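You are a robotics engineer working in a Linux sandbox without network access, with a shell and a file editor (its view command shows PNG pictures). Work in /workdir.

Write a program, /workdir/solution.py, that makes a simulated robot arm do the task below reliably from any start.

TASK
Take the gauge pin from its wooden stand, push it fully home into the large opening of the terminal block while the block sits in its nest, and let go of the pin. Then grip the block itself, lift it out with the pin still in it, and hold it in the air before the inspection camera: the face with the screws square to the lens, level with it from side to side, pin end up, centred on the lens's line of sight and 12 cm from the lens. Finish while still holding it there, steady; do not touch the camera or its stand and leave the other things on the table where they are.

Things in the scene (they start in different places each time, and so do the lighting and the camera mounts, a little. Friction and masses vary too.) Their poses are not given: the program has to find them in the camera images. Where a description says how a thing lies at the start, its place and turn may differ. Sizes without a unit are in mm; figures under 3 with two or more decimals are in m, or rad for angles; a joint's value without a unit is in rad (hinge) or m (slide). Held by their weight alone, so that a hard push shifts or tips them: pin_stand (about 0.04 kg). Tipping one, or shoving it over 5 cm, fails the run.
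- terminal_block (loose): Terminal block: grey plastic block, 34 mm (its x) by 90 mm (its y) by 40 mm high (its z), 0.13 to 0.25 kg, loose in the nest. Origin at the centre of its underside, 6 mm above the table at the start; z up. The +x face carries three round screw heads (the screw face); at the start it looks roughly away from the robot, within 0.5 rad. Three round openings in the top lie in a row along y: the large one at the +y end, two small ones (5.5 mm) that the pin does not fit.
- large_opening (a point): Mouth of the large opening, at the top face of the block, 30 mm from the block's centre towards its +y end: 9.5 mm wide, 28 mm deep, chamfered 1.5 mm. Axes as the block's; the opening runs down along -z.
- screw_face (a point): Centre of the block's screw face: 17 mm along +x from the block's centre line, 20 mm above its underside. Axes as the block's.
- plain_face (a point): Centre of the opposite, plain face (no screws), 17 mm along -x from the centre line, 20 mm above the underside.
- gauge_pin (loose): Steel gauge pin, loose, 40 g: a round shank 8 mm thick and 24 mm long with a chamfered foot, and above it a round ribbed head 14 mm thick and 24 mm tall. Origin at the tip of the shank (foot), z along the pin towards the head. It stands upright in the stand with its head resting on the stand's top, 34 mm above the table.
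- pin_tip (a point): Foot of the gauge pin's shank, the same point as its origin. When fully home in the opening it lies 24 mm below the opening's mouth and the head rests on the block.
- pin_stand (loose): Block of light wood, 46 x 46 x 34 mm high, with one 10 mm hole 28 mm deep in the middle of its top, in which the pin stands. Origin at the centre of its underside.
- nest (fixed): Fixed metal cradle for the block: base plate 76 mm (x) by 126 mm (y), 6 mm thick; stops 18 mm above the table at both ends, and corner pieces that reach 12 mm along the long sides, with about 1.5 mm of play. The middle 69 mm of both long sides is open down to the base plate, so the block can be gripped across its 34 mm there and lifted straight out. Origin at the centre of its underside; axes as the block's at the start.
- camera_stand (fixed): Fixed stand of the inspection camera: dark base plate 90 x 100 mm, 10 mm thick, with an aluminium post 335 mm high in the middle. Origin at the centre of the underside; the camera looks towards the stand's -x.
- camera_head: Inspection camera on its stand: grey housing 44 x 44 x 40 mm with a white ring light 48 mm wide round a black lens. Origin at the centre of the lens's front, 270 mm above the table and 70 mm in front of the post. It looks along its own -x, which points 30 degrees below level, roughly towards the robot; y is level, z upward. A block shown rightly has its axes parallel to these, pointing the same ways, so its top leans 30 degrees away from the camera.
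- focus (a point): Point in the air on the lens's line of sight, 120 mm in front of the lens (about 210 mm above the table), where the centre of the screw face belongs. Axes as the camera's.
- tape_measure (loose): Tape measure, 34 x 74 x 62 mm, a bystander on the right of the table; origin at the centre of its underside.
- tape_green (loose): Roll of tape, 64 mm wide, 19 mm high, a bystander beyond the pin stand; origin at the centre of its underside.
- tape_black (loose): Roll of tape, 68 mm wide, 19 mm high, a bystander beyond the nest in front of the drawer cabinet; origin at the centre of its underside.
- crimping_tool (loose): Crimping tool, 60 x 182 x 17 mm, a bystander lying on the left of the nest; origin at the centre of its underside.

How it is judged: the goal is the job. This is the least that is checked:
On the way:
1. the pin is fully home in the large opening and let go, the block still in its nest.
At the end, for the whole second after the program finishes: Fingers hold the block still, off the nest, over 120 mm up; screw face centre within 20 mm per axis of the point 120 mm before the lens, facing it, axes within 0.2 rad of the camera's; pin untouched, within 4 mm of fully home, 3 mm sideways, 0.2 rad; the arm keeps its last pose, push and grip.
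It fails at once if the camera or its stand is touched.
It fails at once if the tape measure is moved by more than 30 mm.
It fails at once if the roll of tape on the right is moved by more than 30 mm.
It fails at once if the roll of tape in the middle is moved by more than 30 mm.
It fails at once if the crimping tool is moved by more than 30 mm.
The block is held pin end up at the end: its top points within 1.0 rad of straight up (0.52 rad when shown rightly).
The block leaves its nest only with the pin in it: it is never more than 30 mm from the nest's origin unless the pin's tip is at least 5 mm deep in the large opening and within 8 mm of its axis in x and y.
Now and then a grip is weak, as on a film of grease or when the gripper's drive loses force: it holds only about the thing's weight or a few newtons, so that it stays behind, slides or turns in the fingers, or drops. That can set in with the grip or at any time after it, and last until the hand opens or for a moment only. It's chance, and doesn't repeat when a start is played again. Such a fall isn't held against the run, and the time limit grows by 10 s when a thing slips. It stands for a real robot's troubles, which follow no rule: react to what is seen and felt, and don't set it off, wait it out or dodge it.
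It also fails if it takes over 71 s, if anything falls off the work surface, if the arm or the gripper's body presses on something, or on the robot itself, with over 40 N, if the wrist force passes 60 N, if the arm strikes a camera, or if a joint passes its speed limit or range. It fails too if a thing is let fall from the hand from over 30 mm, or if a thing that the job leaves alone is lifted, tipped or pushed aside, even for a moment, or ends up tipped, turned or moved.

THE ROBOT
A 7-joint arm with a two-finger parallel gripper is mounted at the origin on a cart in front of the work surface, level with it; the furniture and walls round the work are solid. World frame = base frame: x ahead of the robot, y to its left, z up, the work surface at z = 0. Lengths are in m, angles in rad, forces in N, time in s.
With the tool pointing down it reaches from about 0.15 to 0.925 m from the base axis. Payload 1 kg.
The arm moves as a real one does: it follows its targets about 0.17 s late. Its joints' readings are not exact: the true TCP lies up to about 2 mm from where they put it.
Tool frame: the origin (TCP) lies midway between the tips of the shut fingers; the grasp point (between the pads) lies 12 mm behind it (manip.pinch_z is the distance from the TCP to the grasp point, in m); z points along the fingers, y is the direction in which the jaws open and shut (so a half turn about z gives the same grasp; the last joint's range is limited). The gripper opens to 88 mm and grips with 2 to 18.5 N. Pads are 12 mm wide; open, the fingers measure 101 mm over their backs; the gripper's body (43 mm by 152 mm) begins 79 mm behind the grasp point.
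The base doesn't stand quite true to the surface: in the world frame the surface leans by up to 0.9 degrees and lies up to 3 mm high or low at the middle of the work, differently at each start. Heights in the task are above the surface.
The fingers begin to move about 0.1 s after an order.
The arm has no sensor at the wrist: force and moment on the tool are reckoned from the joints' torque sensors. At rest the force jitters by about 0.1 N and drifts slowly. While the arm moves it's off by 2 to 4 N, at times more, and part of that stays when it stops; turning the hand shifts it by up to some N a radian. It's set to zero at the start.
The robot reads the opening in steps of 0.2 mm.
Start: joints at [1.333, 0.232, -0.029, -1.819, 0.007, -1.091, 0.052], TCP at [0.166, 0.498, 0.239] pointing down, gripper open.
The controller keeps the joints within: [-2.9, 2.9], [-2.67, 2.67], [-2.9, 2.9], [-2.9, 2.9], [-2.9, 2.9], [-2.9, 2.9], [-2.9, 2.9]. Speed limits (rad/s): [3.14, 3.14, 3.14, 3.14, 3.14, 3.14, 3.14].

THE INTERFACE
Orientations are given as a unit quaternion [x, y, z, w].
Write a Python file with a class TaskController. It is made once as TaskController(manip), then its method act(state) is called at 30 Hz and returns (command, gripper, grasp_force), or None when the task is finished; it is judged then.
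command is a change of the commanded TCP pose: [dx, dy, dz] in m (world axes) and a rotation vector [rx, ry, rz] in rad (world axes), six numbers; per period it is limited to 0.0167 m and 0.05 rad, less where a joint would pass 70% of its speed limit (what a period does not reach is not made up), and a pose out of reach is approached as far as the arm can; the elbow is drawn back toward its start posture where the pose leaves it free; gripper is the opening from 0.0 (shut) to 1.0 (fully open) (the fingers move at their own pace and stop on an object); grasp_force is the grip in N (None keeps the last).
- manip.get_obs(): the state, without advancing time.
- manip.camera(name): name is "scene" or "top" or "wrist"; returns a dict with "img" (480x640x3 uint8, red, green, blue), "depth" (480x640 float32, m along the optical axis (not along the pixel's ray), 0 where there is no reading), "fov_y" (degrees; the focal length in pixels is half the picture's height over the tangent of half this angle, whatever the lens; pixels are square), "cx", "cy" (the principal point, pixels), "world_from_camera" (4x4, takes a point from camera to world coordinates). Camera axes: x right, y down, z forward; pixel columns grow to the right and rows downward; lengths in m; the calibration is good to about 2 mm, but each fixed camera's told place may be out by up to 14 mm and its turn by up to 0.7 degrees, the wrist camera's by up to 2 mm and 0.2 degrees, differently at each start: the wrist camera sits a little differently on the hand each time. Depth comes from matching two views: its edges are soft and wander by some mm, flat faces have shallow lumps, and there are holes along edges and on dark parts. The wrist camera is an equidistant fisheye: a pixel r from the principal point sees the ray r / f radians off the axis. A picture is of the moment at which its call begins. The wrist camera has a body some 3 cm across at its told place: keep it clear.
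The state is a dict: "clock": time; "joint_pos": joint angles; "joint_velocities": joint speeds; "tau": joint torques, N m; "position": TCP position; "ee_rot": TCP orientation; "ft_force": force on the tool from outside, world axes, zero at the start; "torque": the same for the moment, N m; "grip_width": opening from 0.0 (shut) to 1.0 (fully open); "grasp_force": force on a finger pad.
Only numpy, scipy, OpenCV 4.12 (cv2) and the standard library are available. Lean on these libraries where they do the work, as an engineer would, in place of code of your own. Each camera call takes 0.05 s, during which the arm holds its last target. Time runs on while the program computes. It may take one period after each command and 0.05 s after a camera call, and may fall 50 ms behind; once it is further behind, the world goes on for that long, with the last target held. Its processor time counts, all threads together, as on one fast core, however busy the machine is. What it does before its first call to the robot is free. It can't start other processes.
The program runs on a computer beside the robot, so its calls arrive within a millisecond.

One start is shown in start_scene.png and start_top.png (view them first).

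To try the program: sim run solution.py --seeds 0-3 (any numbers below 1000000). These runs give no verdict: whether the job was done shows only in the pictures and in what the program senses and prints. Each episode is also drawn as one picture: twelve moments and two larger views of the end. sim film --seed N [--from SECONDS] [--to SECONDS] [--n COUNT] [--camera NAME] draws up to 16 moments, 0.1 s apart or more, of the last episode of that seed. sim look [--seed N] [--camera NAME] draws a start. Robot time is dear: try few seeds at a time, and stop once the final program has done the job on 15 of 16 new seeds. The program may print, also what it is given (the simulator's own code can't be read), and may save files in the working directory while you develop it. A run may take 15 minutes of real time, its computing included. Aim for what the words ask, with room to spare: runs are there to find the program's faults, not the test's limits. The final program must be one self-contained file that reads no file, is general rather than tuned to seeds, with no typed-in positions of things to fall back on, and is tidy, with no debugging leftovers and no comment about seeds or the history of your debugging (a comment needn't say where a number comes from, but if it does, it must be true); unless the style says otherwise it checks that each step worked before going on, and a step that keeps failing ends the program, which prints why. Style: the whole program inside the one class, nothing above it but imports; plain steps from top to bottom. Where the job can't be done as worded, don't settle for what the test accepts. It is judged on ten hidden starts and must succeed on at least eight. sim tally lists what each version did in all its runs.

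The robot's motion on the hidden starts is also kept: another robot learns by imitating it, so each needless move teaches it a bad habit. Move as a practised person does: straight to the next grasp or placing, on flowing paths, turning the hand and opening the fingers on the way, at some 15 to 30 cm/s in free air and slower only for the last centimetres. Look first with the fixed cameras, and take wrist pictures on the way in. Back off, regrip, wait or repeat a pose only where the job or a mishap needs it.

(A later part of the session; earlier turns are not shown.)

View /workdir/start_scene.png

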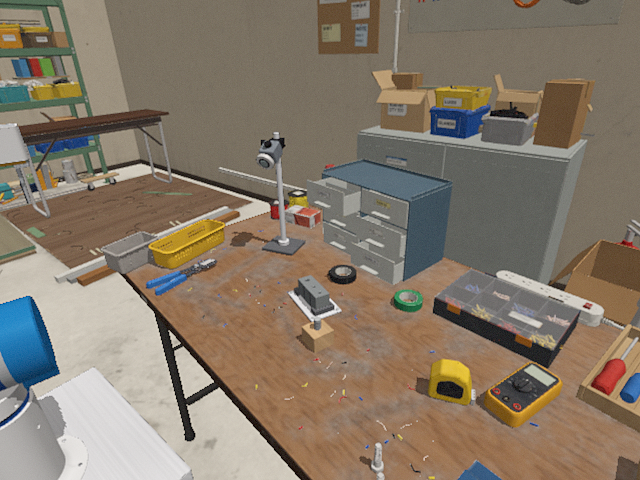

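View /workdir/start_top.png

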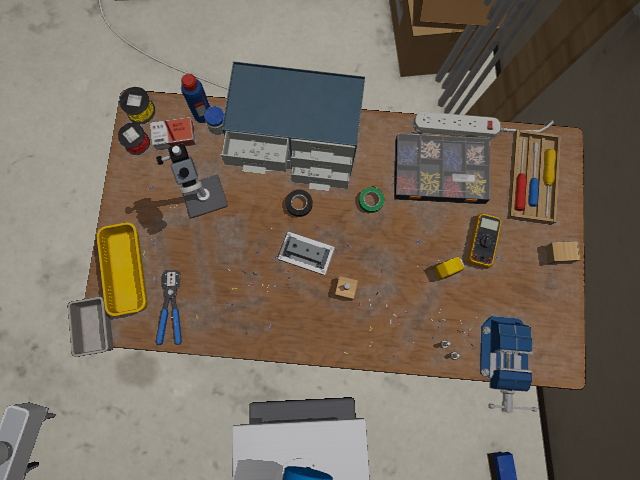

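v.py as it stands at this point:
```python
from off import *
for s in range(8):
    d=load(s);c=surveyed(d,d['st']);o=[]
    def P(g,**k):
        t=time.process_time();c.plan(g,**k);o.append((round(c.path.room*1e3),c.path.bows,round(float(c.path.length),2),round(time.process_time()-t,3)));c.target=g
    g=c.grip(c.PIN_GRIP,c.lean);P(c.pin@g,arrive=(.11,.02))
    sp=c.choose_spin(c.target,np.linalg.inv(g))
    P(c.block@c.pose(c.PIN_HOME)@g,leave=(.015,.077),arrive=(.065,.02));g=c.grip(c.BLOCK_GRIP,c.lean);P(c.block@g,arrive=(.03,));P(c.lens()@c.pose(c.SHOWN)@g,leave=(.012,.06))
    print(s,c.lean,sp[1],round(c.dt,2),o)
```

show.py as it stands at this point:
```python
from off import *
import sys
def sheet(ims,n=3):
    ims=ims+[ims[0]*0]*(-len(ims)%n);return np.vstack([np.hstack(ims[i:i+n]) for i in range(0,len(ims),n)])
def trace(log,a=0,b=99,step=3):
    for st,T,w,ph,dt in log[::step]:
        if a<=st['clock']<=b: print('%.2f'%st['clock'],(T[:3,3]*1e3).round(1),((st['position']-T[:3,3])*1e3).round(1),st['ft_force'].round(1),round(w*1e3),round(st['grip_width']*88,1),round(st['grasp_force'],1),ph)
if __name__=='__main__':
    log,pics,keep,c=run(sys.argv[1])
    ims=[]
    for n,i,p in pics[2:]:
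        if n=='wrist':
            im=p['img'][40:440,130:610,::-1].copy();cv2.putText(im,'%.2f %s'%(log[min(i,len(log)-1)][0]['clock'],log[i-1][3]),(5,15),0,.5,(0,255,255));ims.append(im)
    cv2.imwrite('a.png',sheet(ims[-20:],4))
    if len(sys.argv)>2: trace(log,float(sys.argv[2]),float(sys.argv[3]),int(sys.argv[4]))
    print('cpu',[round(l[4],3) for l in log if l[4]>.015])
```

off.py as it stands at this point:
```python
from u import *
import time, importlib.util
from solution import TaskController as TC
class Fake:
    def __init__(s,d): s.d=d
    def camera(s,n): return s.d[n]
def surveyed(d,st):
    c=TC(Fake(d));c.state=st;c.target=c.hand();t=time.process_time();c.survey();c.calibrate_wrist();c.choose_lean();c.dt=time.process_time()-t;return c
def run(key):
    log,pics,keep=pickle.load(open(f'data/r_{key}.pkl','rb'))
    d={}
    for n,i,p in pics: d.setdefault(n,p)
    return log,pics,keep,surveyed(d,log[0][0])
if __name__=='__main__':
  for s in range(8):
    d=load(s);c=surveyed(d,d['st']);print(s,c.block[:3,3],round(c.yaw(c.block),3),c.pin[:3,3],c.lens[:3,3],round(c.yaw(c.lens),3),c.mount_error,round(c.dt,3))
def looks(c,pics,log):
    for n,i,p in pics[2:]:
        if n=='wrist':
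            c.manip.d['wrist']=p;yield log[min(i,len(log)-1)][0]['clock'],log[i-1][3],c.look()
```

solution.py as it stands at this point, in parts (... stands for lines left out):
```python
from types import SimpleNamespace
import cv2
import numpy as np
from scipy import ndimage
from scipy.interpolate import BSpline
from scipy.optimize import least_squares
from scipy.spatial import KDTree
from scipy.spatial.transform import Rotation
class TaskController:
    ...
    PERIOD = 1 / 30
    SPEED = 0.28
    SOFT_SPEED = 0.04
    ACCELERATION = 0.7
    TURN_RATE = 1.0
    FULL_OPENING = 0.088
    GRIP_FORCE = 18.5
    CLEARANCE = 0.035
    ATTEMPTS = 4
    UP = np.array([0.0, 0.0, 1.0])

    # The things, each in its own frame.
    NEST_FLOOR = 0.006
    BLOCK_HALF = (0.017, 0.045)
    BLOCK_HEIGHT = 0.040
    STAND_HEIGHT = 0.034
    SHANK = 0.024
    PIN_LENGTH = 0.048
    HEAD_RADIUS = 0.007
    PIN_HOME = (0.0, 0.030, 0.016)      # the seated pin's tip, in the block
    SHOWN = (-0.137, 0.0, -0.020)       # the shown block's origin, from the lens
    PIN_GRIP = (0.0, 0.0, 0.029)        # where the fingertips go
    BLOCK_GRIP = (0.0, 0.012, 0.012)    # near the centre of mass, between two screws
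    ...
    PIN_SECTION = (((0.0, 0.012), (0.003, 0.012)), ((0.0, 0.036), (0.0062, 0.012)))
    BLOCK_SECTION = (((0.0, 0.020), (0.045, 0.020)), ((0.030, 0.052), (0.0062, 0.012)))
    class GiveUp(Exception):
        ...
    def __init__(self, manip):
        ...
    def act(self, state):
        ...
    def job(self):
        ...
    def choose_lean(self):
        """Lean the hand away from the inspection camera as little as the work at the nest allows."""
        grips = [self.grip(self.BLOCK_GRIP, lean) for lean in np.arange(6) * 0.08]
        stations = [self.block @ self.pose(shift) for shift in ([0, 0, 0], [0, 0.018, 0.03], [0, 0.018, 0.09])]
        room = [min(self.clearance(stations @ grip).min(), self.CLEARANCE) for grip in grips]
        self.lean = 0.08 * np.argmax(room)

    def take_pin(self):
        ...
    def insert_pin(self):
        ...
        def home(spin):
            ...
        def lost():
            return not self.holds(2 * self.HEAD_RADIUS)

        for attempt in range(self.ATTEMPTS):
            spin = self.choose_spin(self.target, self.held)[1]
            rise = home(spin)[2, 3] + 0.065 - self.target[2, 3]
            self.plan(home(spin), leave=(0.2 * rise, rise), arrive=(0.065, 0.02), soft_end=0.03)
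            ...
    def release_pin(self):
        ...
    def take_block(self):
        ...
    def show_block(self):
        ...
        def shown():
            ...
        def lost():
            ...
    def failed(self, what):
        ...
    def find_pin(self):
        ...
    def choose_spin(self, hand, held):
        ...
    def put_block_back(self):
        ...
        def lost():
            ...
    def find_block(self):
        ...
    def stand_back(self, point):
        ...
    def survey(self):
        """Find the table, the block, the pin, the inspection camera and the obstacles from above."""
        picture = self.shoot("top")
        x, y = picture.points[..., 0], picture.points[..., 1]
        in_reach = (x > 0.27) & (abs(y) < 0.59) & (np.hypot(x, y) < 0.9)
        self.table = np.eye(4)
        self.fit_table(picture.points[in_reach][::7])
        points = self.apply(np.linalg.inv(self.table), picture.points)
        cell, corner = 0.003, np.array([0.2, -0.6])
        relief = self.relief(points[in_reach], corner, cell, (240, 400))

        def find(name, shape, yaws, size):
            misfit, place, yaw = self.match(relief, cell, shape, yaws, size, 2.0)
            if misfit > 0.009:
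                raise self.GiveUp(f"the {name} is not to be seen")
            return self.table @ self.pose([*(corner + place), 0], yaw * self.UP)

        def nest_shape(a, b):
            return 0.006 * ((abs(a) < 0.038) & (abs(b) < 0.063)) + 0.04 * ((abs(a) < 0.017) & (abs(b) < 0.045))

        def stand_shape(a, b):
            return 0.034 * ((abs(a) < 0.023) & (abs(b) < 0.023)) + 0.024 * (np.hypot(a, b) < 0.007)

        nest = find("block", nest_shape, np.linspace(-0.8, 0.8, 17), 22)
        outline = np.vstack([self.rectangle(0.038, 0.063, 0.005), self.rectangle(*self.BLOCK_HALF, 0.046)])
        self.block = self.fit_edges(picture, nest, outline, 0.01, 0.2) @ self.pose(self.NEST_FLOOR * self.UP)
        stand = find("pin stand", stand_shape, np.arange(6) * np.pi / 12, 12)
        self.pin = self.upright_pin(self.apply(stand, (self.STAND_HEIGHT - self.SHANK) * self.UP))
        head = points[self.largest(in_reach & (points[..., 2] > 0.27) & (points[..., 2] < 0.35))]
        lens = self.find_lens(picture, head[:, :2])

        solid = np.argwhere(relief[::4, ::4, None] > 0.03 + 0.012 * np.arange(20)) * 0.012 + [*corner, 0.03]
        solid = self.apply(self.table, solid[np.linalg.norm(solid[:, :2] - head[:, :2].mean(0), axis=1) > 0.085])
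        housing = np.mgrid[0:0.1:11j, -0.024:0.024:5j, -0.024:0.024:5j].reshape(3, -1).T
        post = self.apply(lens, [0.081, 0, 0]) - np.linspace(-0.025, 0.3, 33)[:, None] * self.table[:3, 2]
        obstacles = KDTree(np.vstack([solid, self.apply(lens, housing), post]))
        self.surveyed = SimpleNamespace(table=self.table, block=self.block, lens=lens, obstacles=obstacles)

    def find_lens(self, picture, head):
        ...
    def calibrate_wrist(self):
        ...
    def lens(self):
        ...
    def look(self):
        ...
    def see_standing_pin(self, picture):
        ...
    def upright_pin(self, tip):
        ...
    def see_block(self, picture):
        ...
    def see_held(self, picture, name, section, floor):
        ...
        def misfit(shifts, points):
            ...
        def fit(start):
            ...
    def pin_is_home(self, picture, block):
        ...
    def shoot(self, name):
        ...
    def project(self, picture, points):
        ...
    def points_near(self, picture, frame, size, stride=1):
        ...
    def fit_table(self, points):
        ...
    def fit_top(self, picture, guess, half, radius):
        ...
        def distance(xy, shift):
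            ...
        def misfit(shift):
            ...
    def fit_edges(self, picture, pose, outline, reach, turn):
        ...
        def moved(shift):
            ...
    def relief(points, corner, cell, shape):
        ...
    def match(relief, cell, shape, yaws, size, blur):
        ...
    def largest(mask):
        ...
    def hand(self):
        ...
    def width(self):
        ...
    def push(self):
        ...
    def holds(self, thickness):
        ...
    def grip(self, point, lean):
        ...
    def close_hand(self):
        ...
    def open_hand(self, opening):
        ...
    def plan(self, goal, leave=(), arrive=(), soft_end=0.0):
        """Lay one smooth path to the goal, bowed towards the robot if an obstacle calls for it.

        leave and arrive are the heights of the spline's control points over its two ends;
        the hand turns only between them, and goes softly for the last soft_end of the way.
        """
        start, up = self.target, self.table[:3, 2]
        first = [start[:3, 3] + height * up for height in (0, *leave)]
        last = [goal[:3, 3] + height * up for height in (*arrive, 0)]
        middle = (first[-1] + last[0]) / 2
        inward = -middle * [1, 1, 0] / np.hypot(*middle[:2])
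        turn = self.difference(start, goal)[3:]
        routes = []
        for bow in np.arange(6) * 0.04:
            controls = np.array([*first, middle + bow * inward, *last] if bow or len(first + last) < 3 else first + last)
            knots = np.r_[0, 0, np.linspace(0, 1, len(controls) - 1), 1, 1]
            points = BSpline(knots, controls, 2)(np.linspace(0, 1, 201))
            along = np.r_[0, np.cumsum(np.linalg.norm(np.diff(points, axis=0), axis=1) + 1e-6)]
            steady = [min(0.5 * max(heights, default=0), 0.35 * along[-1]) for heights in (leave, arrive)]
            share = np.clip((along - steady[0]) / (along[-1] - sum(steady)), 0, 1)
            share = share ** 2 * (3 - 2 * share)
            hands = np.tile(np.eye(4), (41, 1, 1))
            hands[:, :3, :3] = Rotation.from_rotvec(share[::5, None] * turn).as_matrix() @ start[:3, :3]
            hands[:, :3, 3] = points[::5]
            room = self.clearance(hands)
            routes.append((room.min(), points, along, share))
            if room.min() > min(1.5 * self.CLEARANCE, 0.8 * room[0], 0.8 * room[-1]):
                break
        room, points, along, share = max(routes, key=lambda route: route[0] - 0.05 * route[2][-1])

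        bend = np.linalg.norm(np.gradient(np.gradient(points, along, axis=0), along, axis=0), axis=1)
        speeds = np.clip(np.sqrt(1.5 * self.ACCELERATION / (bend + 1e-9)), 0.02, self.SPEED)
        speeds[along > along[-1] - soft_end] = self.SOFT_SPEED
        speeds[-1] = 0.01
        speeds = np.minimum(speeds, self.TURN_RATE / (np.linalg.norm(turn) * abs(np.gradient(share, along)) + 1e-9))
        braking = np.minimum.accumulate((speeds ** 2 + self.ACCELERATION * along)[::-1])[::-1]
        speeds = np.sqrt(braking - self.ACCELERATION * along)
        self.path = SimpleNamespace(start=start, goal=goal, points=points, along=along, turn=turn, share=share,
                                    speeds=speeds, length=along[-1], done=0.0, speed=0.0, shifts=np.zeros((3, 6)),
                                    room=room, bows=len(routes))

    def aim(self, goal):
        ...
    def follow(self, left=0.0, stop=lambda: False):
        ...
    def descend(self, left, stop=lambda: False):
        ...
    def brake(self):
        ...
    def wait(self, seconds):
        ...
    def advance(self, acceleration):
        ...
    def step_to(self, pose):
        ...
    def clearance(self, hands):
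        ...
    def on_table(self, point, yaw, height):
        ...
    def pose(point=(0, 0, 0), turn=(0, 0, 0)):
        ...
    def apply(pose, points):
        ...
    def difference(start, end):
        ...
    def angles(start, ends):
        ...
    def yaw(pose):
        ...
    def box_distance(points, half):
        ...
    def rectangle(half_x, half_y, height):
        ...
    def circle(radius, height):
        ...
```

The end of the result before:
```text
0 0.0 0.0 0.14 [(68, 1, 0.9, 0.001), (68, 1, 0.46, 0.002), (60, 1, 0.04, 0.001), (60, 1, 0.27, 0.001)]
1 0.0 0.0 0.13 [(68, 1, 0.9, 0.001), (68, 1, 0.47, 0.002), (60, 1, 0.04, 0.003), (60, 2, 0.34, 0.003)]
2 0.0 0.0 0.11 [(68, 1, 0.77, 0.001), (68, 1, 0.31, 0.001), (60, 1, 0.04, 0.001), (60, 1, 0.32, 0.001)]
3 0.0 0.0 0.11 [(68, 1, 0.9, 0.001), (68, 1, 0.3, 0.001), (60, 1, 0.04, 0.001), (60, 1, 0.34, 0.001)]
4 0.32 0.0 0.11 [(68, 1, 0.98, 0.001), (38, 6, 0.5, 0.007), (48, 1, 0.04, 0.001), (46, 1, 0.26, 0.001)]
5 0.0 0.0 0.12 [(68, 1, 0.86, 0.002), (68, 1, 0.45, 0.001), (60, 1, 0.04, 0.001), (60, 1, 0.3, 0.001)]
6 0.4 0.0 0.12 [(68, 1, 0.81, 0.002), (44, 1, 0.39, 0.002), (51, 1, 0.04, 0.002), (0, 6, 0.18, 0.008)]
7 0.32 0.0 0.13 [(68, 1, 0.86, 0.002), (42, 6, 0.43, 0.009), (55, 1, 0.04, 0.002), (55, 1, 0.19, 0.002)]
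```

```bash
cd /workdir; cat > v.py <<'E'
from off import *
import sys
def dbg(c,h):
    L={}
    def tr(f,e,a):
        if f.f_code.co_name=='clearance':
            if e=='return': L.update(f.f_locals)
            return tr
    sys.settrace(tr);r=c.clearance(h);sys.settrace(None)
    d,i=c.surveyed.obstacles.query(L['centres']);g=d-np.r_[L['balls'][:,3],L['motor'][:,3]]
    return r,g.argmin(1),L['joints'],c.surveyed.obstacles.data[i[np.arange(len(h)),g.argmin(1)]]
if __name__=='__main__':
 for s in(4,6,7):
    d=load(s);c=surveyed(d,d['st']);print(s,c.block[:3,3],c.lens()[:3,3])
    st=[c.block@c.pose(x) for x in([0,0,0],[0,.018,.03],[0,.018,.09])]+[c.lens()@c.pose(c.SHOWN)]
    for l in np.arange(6)*.08:
        r,b,j,p=dbg(c,st@c.grip(c.BLOCK_GRIP,l));print(' ',round(l,2),r*1e3,b,j[0],j[-1],p[1])
 for k in(280852,284613):
    log,pics,keep,c=run(k);print(log[-1][0]['joint_pos'],dbg(c,[log[-1][1]])[2])
E
cp v.py dbg.py; OMP_NUM_THREADS=1 python3 v.py
```

```text
4 [0.577  0.088  0.0061] [0.5727 0.2327 0.2702]
  0.0 [19.5179 20.685  -1.374  68.    ] [16 16 10  8] [ 0.003   0.71   -0.9724] [-0.2078  0.3584 -1.2385] [0.5938 0.2142 0.3057]
  0.08 [39.6399 32.6304  7.4484 68.    ] [16 10 10  8] [ 0.1137  0.653  -1.0919] [ 0.1147  0.3411 -1.5973] [0.5912 0.2136 0.2491]
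  0.16 [58.6426 34.8866 17.0498 68.    ] [ 4 10 10  8] [ 0.2453  0.6057 -1.2344] [ 0.4324  0.364  -1.9519] [0.5912 0.2136 0.2491]
  0.24 [56.9139 40.8026 26.0912 68.    ] [ 4 10 10  8] [ 0.3978  0.5711 -1.3996] [ 0.6836  0.4199 -2.2402] [0.5912 0.2136 0.2491]
  0.32 [54.6673 49.468  36.3167 68.    ] [ 4 10 10  8] [ 0.5667  0.5524 -1.5832] [ 0.8589  0.4963 -2.4529] [0.5912 0.2136 0.2491]
  0.4 [51.4218 59.9911 47.2049 68.    ] [ 4 10 10  8] [ 0.7422  0.5517 -1.7754] [ 0.9763  0.5832 -2.6077] [0.5912 0.2136 0.2491]
6 [0.4479 0.0912 0.007 ] [0.5315 0.1301 0.2704]
  0.0 [44.9682 37.3639  2.0351 68.    ] [15  9  9  8] [-0.0045  0.5574 -1.2198] [-0.165   0.3581 -1.3196] [0.5455 0.1207 0.2495]
  0.08 [41.6974 40.0738  5.7438 68.    ] [16  9  9  8] [ 0.1466  0.5287 -1.3974] [ 0.1799  0.3522 -1.7129] [0.5479 0.109  0.2496]
  0.16 [38.7024 44.0526 10.6851 68.    ] [16  9  9  8] [ 0.312   0.5155 -1.5911] [ 0.4923  0.3906 -2.0741] [0.5479 0.109  0.2496]
  0.24 [35.5187 50.3586 18.637  68.    ] [16  9  9  8] [ 0.4809  0.5195 -1.7897] [ 0.72    0.4605 -2.3508] [0.5479 0.109  0.2496]
  0.32 [39.3765 47.9765 28.2542 68.    ] [16 16  9  8] [ 0.6405  0.5405 -1.9806] [ 0.8705  0.5472 -2.5499] [0.5247 0.1043 0.2913]
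  0.4 [51.4321 52.4318 38.7526 68.    ] [ 4 16  9  8] [ 0.7813  0.5763 -2.1541] [ 0.9674  0.6406 -2.695 ] [0.5247 0.1043 0.2913]
7 [0.5714 0.157  0.0161] [0.6253 0.2483 0.2824]
  0.0 [33.9929 38.9482 17.3564 68.    ] [16 13 10  8] [ 0.0124  0.6925 -1.0375] [ 0.2066  0.3374 -1.8711] [0.6251 0.2212 0.3028]
  0.08 [42.8097 48.3041 19.4537 68.    ] [16 16 10  8] [ 0.1314  0.6416 -1.1659] [ 0.4822  0.3862 -2.1767] [0.6142 0.2426 0.3029]
  0.16 [50.8108 54.2769 24.323  68.    ] [16 10 10  8] [ 0.2702  0.6016 -1.3159] [ 0.6769  0.4578 -2.4009] [0.6255 0.2754 0.262 ]
  0.24 [56.9485 59.6575 30.1774 68.    ] [ 4 10 10  8] [ 0.4265  0.5755 -1.4853] [ 0.8079  0.5416 -2.5607] [0.6309 0.2647 0.2619]
  0.32 [54.6888 65.7195 37.4906 68.    ] [ 4 10 10  8] [ 0.5938  0.5658 -1.6674] [ 0.896   0.6309 -2.6768] [0.6308 0.2512 0.2722]
  0.4 [51.5413 68.     45.6778  0.    ] [ 4 10 10  8] [ 0.7617  0.5737 -1.8519] [ 0.9561  0.722  -2.7639] [0.6363 0.2405 0.2721]
[ 0.8457  0.1771 -0.2802 -2.1609 -0.4767 -0.355  -0.7328] [[-0.4911  0.395  -0.7887]]
[ 0.8997  0.2048 -0.2348 -2.1137 -0.5528 -0.4341 -0.5263] [[-0.5696  0.4766 -0.5747]]
```

```bash
cd /workdir; python3 - <<'E'
s=open('solution.py').read()
def rep(a,b):
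    global s
    assert a in s,a
    s=s.replace(a,b)
rep('''[0, 0.018, 0.09])]
''','''[0, 0.018, 0.075])]
        stations.append(self.lens() @ self.pose(self.SHOWN))
''')
rep("CLEARANCE = 0.035","CLEARANCE = 0.03")
rep("home(spin)[2, 3] + 0.065 -","home(spin)[2, 3] + 0.06 -")
rep("arrive=(0.065, 0.02), soft_end=0.03","arrive=(0.055, 0.02), soft_end=0.03")
rep('''        post = self.apply(lens''','''        housing = housing[(housing[:, 0] > 0.015) | (np.hypot(*housing[:, 1:].T) < 0.028)]  # the ring light is round
        post = self.apply(lens''')
rep("room.min() > min(1.5 * self.CLEARANCE, 0.8 * room[0], 0.8 * room[-1])","room.min() > 0.7 * min(room[:3].min(), room[-8:].min())")
open('solution.py','w').write(s)
E
cat > v.py <<'E'
from off import *
def plans(c):
    o=[]
    def P(g,**k):
        c.plan(g,**k);o.append((round(c.path.room*1e3),c.path.bows,round(float(c.path.length),2)));c.target=g
    g=c.grip(c.PIN_GRIP,c.lean);P(c.pin@g,arrive=(.11,.02))
    sp=c.choose_spin(c.target,np.linalg.inv(g))
    P(c.block@c.pose(c.PIN_HOME)@g,leave=(.015,.072),arrive=(.055,.02));g=c.grip(c.BLOCK_GRIP,c.lean);P(c.block@g,arrive=(.03,));P(c.lens()@c.pose(c.SHOWN)@g,leave=(.012,.06))
    return round(c.lean,2),round(sp[1],2),o
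if __name__=='__main__':
  for s in range(8):
    d=load(s);c=surveyed(d,d['st']);print(s,*plans(c))
E
cp v.py pl.py; OMP_NUM_THREADS=1 python3 v.py; cat solution.py devtail.py > dev.py; sim run dev.py --seeds 4-7
```

```text
0 0.0 0.0 [(68, 1, 0.9), (68, 1, 0.45), (60, 1, 0.04), (60, 1, 0.27)]
1 0.0 0.0 [(68, 1, 0.9), (68, 1, 0.46), (60, 1, 0.04), (45, 1, 0.33)]
2 0.0 0.0 [(68, 1, 0.77), (68, 1, 0.3), (60, 1, 0.04), (60, 1, 0.32)]
3 0.0 0.0 [(68, 1, 0.9), (68, 1, 0.29), (60, 1, 0.04), (60, 1, 0.34)]
4 0.32 0.0 [(68, 1, 0.98), (39, 1, 0.49), (52, 1, 0.04), (46, 1, 0.26)]
5 0.0 0.0 [(68, 1, 0.86), (68, 1, 0.43), (60, 1, 0.04), (60, 1, 0.3)]
6 0.32 0.0 [(68, 1, 0.81), (36, 1, 0.38), (45, 1, 0.04), (45, 1, 0.18)]
7 0.16 0.0 [(68, 1, 0.86), (32, 1, 0.42), (53, 1, 0.04), (53, 1, 0.19)]
seed 4: ran (13.82 s, 0.07 s of it while the program computed)
  peaks (forces smoothed over 0.04 s; joint_speed as a share of its limit): {'wrist_N': 4.97, 'joint_speed': 0.41}
  printed:
    Done: the block is held before the lens with the pin home.
    KEY 311812 t 12.375 lean 0.32 rooms [(68, 1), (38, 1), (53, 1), (47, 1)]
seed 5: ran (13.02 s, 0.07 s of it while the program computed)
  peaks (forces smoothed over 0.04 s; joint_speed as a share of its limit): {'wrist_N': 6.4, 'joint_speed': 0.48}
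  printed:
    Done: the block is held before the lens with the pin home.
    KEY 276425 t 11.5667 lean 0.0 rooms [(68, 1), (68, 1), (60, 1), (60, 1)]
seed 6: ran (12.17 s, 0.05 s of it while the program computed)
  peaks (forces smoothed over 0.04 s; joint_speed as a share of its limit): {'wrist_N': 7.77, 'joint_speed': 0.46}
  printed:
    Done: the block is held before the lens with the pin home.
    KEY 296129 t 10.7167 lean 0.32 rooms [(68, 1), (36, 1), (46, 1), (46, 1)]
seed 7: ran (12.82 s, 0.07 s of it while the program computed)
  peaks (forces smoothed over 0.04 s; joint_speed as a share of its limit): {'wrist_N': 4.96, 'joint_speed': 0.45}
  printed:
    Done: the block is held before the lens with the pin home.
    KEY 284378 t 11.3667 lean 0.16 rooms [(68, 1), (31, 1), (53, 1), (54, 1)]
seed 4 drawn, picture: /workdir/pics/film_15_4.png
seed 5 drawn, picture: /workdir/pics/film_15_5.png
seed 6 drawn, picture: /workdir/pics/film_15_6.png
seed 7 drawn, picture: /workdir/pics/film_15_7.png
4 run
```

View /workdir/pics/film_15_6.png

```bash
cd /workdir; cat > faulttail.py <<'E'

Dev = TaskController
class TaskController(Dev):
    """Test harness: opens the fingers briefly to drop what is held."""
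    t0 = None
    def fault(s, st, out):
        key=int(abs(s.rec.pics[0][2]['world_from_camera'][0,3])*1e6)
        u=np.random.default_rng(key+SALT).uniform(LO,HI)
        if s.t0 is None and s.phase().startswith(PHASE) and s.path.done>u*s.path.length:
            s.t0=st['clock']; s.w0=st['grip_width']; print('DROP at',round(s.t0,2),'share',round(u,2),st['position'])
        if s.t0 is not None and st['clock']<s.t0+DUR: return out[0],s.w0+GAP/88,out[2]
        return out
E
(cat solution.py devtail.py faulttail.py; echo "PHASE='insert_pin';LO=.15;HI=.9;DUR=.2;GAP=2.5;SALT=0") > devf.py; sim run devf.py --seeds 8-15 | grep -v drawn
```

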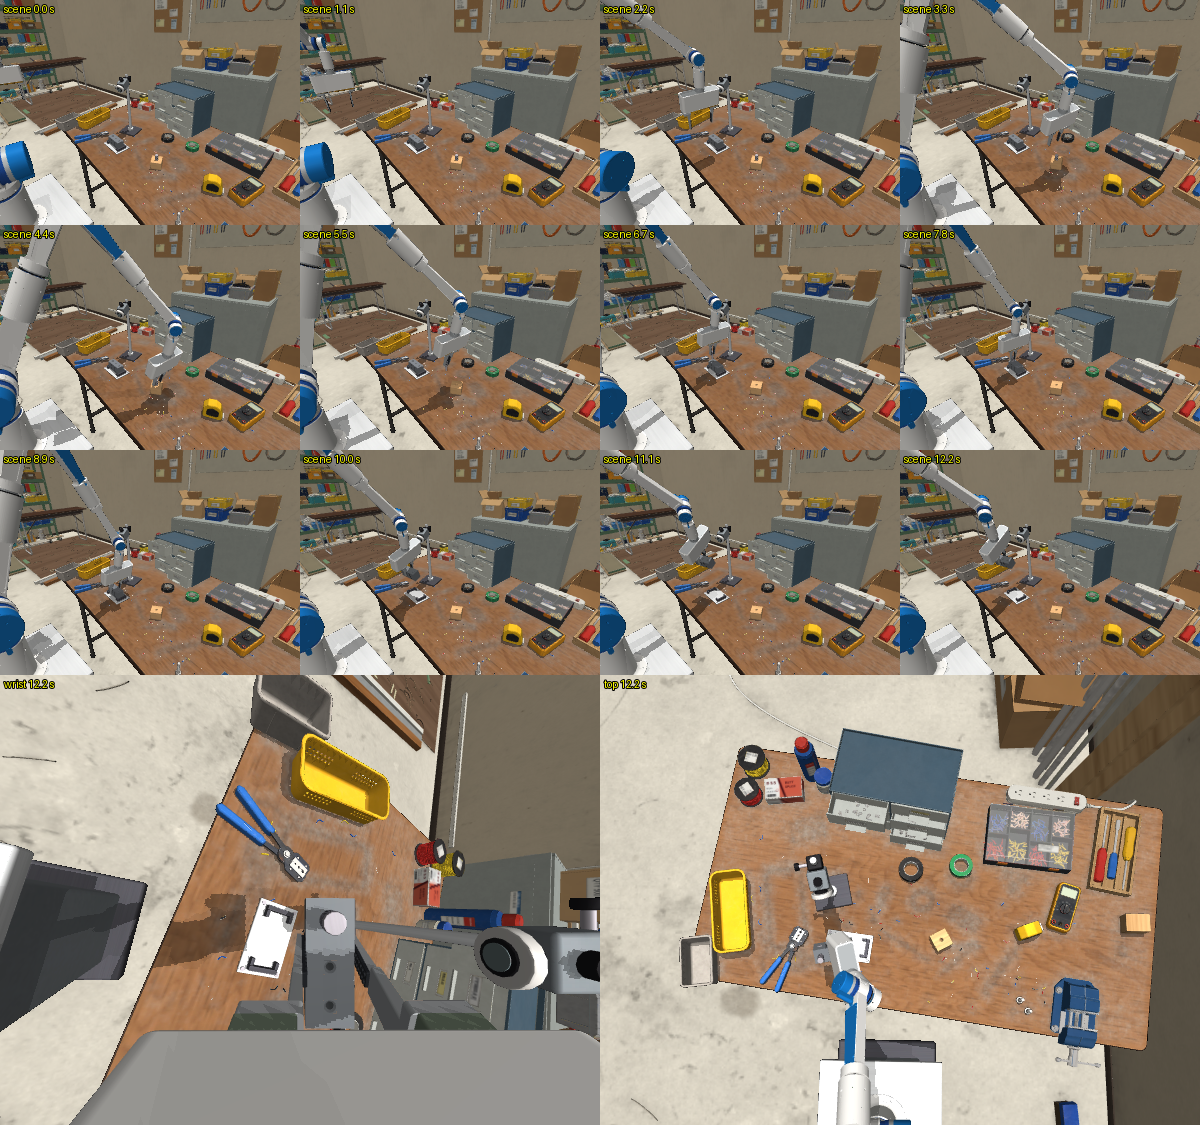

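```text
seed 8: ran (8.86 s, 0.07 s of it while the program computed)
  peaks (forces smoothed over 0.04 s; joint_speed as a share of its limit): {'wrist_N': 1.9, 'joint_speed': 0.36}
  printed:
    DROP at 5.59 share 0.63 [ 0.5213 -0.04    0.1106]
    6.1 s: the pin slipped out of the fingers
    Stopped: todo.
    KEY 282412 t 7.4083 lean 0.0 rooms [(68, 1), (45, 1), (44, 1)]
seed 9: ran (8.77 s, 0.06 s of it while the program computed)
  peaks (forces smoothed over 0.04 s; joint_speed as a share of its limit): {'wrist_N': 0.78, 'joint_speed': 0.44}
  printed:
    DROP at 5.53 share 0.25 [ 0.358  -0.2728  0.0963]
    6.1 s: the pin slipped out of the fingers
    Stopped: todo.
    KEY 293591 t 7.325 lean 0.0 rooms [(68, 1), (68, 1), (68, 1)]
seed 10: ran (9.78 s, 0.07 s of it while the program computed)
  peaks (forces smoothed over 0.04 s; joint_speed as a share of its limit): {'wrist_N': 1.04, 'joint_speed': 0.34}
  printed:
    DROP at 6.45 share 0.78 [0.5383 0.0134 0.1098]
    6.8 s: the pin moved 52 mm and 1.33 rad in the fingers
    6.9 s: the pin slipped out of the fingers
    Stopped: todo.
    KEY 304363 t 8.3333 lean 0.0 rooms [(68, 1), (41, 1), (54, 1)]
seed 11: ran (8.82 s, 0.07 s of it while the program computed)
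  peaks (forces smoothed over 0.04 s; joint_speed as a share of its limit): {'wrist_N': 0.8, 'joint_speed': 0.28}
  printed:
    DROP at 5.33 share 0.35 [ 0.4645 -0.186   0.0935]
    5.8 s: the pin slipped out of the fingers
    Stopped: todo.
    KEY 264113 t 7.3667 lean 0.0 rooms [(68, 1), (68, 1), (68, 1)]
seed 12: ran (8.43 s, 0.05 s of it while the program computed)
  peaks (forces smoothed over 0.04 s; joint_speed as a share of its limit): {'wrist_N': 0.79, 'joint_speed': 0.28}
  printed:
    DROP at 5.08 share 0.3 [ 0.4582 -0.1453  0.0925]
    5.6 s: the pin slipped out of the fingers
    Stopped: todo.
    KEY 261812 t 6.9833 lean 0.0 rooms [(68, 1), (68, 1), (68, 1)]
seed 13: ran (9.08 s)
  peaks (forces smoothed over 0.04 s; joint_speed as a share of its limit): {'wrist_N': 0.77, 'joint_speed': 0.3}
  printed:
    DROP at 5.85 share 0.29 [ 0.5066 -0.2113  0.1097]
    6.4 s: the pin slipped out of the fingers
    Stopped: todo.
    KEY 312415 t 7.6333 lean 0.0 rooms [(68, 1), (68, 1), (68, 1)]
seed 14: ran (9.57 s, 0.05 s of it while the program computed)
  peaks (forces smoothed over 0.04 s; joint_speed as a share of its limit): {'wrist_N': 1.13, 'joint_speed': 0.35}
  printed:
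    DROP at 6.23 share 0.4 [ 0.5585 -0.1668  0.1105]
    6.8 s: the pin slipped out of the fingers
    Stopped: todo.
    KEY 264535 t 8.1167 lean 0.0 rooms [(68, 1), (40, 1), (68, 1)]
seed 15: ran (8.52 s, 0.07 s of it while the program computed)
  peaks (forces smoothed over 0.04 s; joint_speed as a share of its limit): {'wrist_N': 0.79, 'joint_speed': 0.27}
  printed:
    DROP at 5.0 share 0.3 [ 0.4666 -0.0909  0.0911]
    5.5 s: the pin slipped out of the fingers
    Stopped: todo.
    KEY 280008 t 7.0667 lean 0.0 rooms [(68, 1), (41, 1), (44, 1)]
8 run
```

```bash
cd /workdir; cat > v.py <<'E'
from show import *
ims=[]
for k in (282412,293591,304363,264113,261812,312415,264535,280008):
    log,pics,keep=pickle.load(open(f'data/r_{k}.pkl','rb'));W=[p for n,i,p in pics if n=='wrist']
    ims.append((W[-1]['img']//2+W[-2]['img']//2)[...,::-1])
cv2.imwrite('a.png',sheet(ims))
E
python3 v.py
```

View /workdir/a.png

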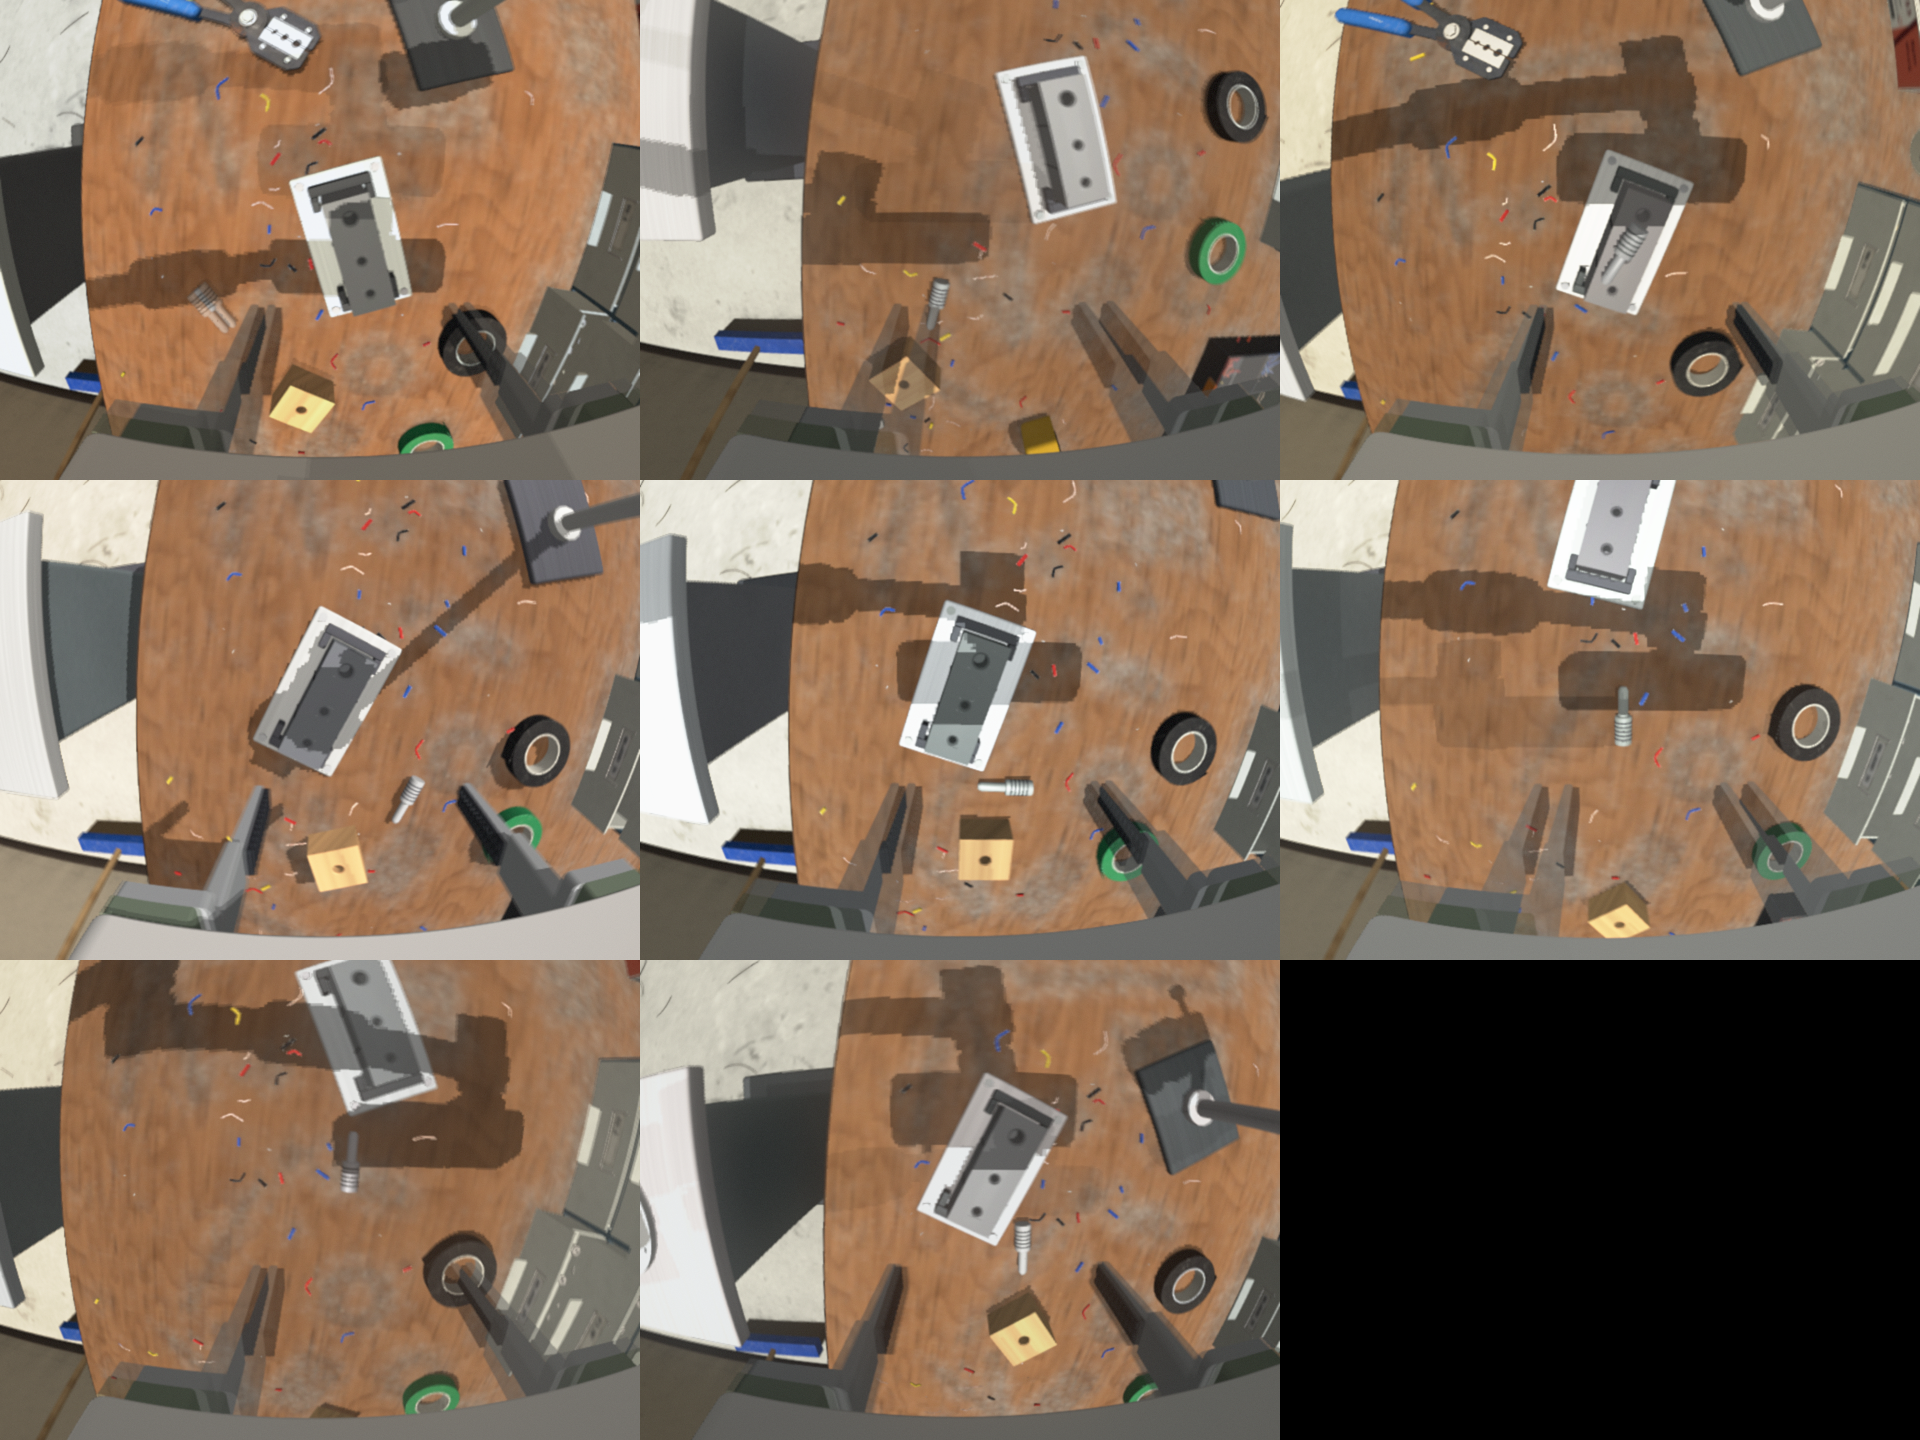

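```bash
cd /workdir; cat > v.py <<'E'
from off import *
import solution
best=[]
orig=solution.least_squares
def ls(f,x,**k):
    r=orig(f,x,**k)
    if k.get('loss'): print('      n',len(r.fun),'share0 %.2f share %.2f'%(np.mean(abs(f(np.zeros(3),*k['args']))<.0015),np.mean(abs(r.fun)<.0015)),r.x*[1e3,1e3,1])
    return r
solution.least_squares=ls
for key in(311812,276425,296129,284378,264535,280852):
    log,pics,keep,c=run(key);print(key,keep['lean'])
    for t,ph,p in looks(c,pics,log):
        if 'show' not in ph: c.see_block(p)
        if key in(311812,276425,296129,284378):
          if ph.startswith('insert'): c.held=np.linalg.inv(c.grip(c.PIN_GRIP,keep['lean']));print(ph,end='');c.see_held(p,'pin',c.PIN_SECTION,.05)
          if ph.startswith('show'): c.held=np.linalg.inv(c.grip(c.BLOCK_GRIP,keep['lean']));print(ph,end='');c.see_held(p,'b',c.BLOCK_SECTION,.022)
        e=c.apply(np.linalg.inv(c.block),p.pose[:3,3]);Y,Z=np.meshgrid(np.arange(-.05,.05,.0002),np.arange(.045,-.005,-.0002))
        uv=c.project(p,c.apply(c.block,np.stack([Y*0+.017,Y,Z],-1))).astype(np.float32)
        if 'show' not in ph and uv[...,1].mean()>10: best.append(((e[0]-.017)/e[2],cv2.remap(p.image[...,::-1],uv,None,cv2.INTER_CUBIC)))
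best.sort(key=lambda b:-b[0]);cv2.imwrite('a.png',(255*(np.vstack([b[1] for b in best[:3]])/255)**.6).astype(np.uint8))
E
python3 v.py
```

View /workdir/a.png

```text
311812 0.32
insert_pin/follow
Traceback (most recent call last):
  File "/workdir/v.py", line 15, in <module>
    if ph.startswith('insert'): c.held=np.linalg.inv(c.grip(c.PIN_GRIP,keep['lean']));print(ph,end='');c.see_held(p,'pin',c.PIN_SECTION,.05)
                                                                                                       ~~~~~~~~~~^^^^^^^^^^^^^^^^^^^^^^^^^^^
  File "/workdir/solution.py", line 397, in see_held
    pivot = self.apply(np.linalg.inv(self.held), [0, 0, -self.manip.pinch_z])[1:]
                                                         ^^^^^^^^^^^^^^^^^^
AttributeError: 'Fake' object has no attribute 'pinch_z'
```

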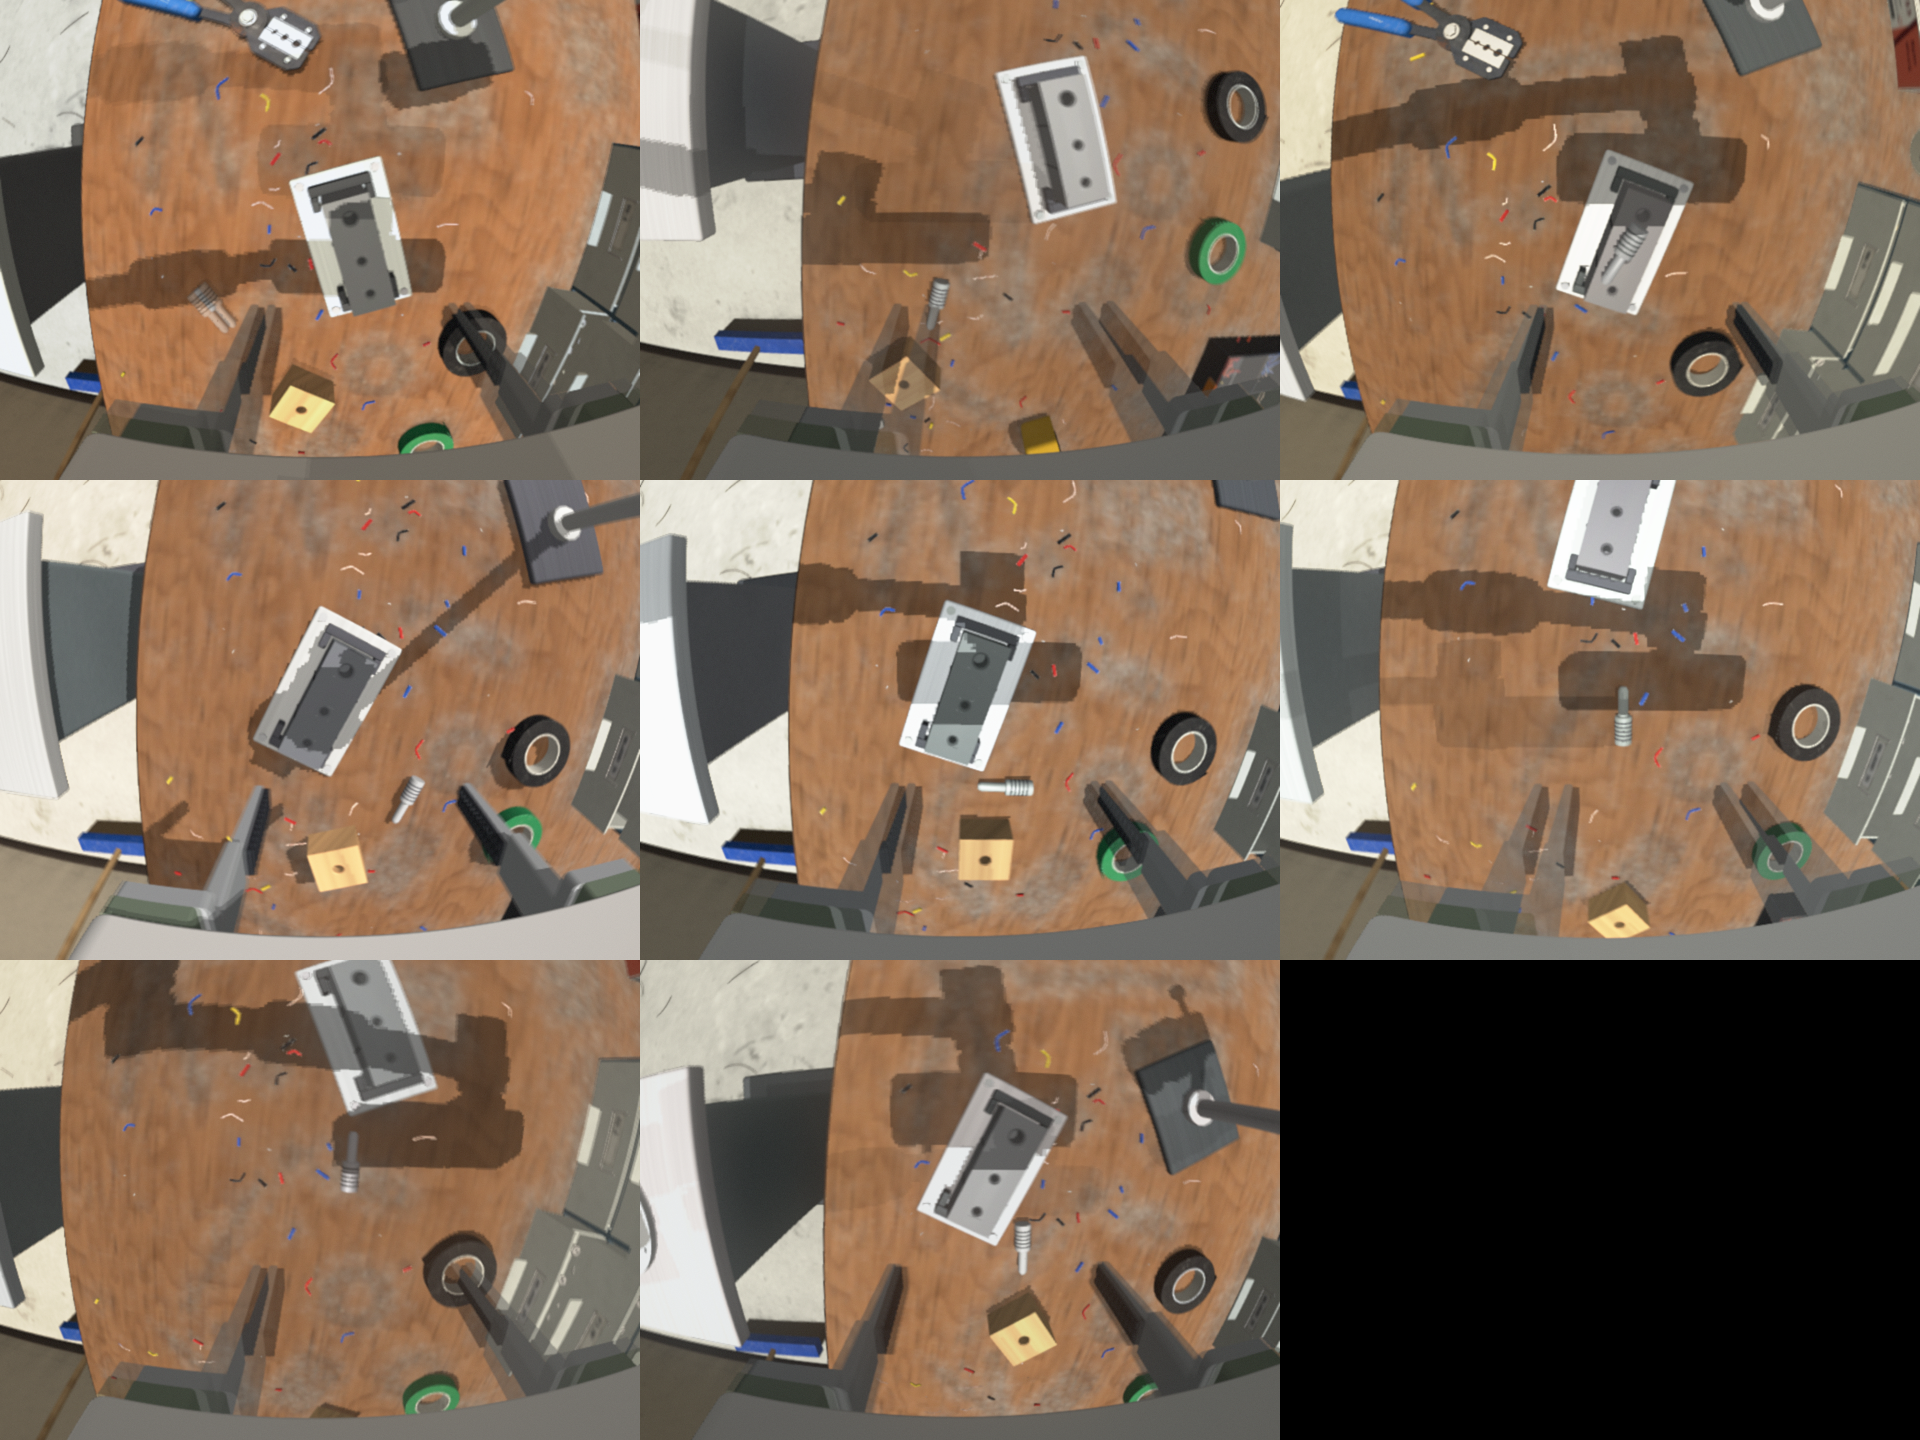

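```bash
cd /workdir; sed -i 's/^class Fake:/class Fake:\n    pinch_z=.0115/' off.py; python3 v.py
```

View /workdir/a.png

```text
311812 0.32
insert_pin/follow      n 295 share0 0.93 share 0.98 [0.1334 0.3155 0.0467]
insert_pin/follow      n 151 share0 0.92 share 0.99 [0.3817 0.5197 0.0088]
insert_pin/follow      n 150 share0 0.95 share 0.99 [0.3861 0.4489 0.0244]
show_block/follow      n 275 share0 0.75 share 0.90 [ 0.1501 -1.0014  0.0054]
show_block/follow      n 269 share0 0.78 share 0.89 [ 0.7899 -0.9037  0.0046]
show_block/wait      n 267 share0 0.78 share 0.88 [ 0.2472 -0.9151  0.0024]
276425 0.0
insert_pin/follow      n 255 share0 0.84 share 1.00 [-1.1649  0.9807  0.0051]
insert_pin/follow      n 263 share0 0.74 share 1.00 [-1.3757  1.0597  0.0157]
insert_pin/follow      n 259 share0 0.69 share 0.99 [-1.4756  1.0276  0.0125]
show_block/follow      n 300 share0 0.91 share 0.92 [-0.7298 -0.1702  0.0076]
show_block/follow      n 269 share0 0.88 share 0.92 [-0.711  -0.2803  0.0064]
show_block/wait      n 299 share0 0.91 share 0.91 [-0.4819 -0.2082  0.0038]
296129 0.32
insert_pin/follow      n 269 share0 0.94 share 1.00 [-1.0549  0.5598 -0.004 ]
insert_pin/follow      n 277 share0 0.95 share 0.98 [-1.2931  0.4458  0.0305]
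insert_pin/follow      n 286 share0 0.94 share 0.98 [-1.2065  0.5143  0.0157]
show_block/follow      n 282 share0 0.82 share 0.88 [-0.2543 -0.8136  0.0034]
show_block/follow      n 289 share0 0.80 share 0.89 [-0.5937 -0.693   0.0031]
show_block/wait      n 282 share0 0.84 share 0.90 [-0.4824 -0.7132  0.004 ]
284378 0.16
insert_pin/follow      n 194 share0 0.82 share 1.00 [0.2822 1.0927 0.0139]
insert_pin/follow      n 195 share0 0.82 share 1.00 [-0.1652  1.1866  0.0011]
insert_pin/follow      n 197 share0 0.79 share 0.99 [-0.0452  1.162   0.0202]
show_block/follow      n 292 share0 0.89 share 0.89 [ 0.2364 -0.3676  0.0039]
show_block/follow      n 299 share0 0.89 share 0.91 [ 0.1167 -0.366   0.0025]
show_block/wait      n 291 share0 0.89 share 0.90 [-0.3956 -0.2794  0.005 ]
264535 0.0
280852 0.0
```

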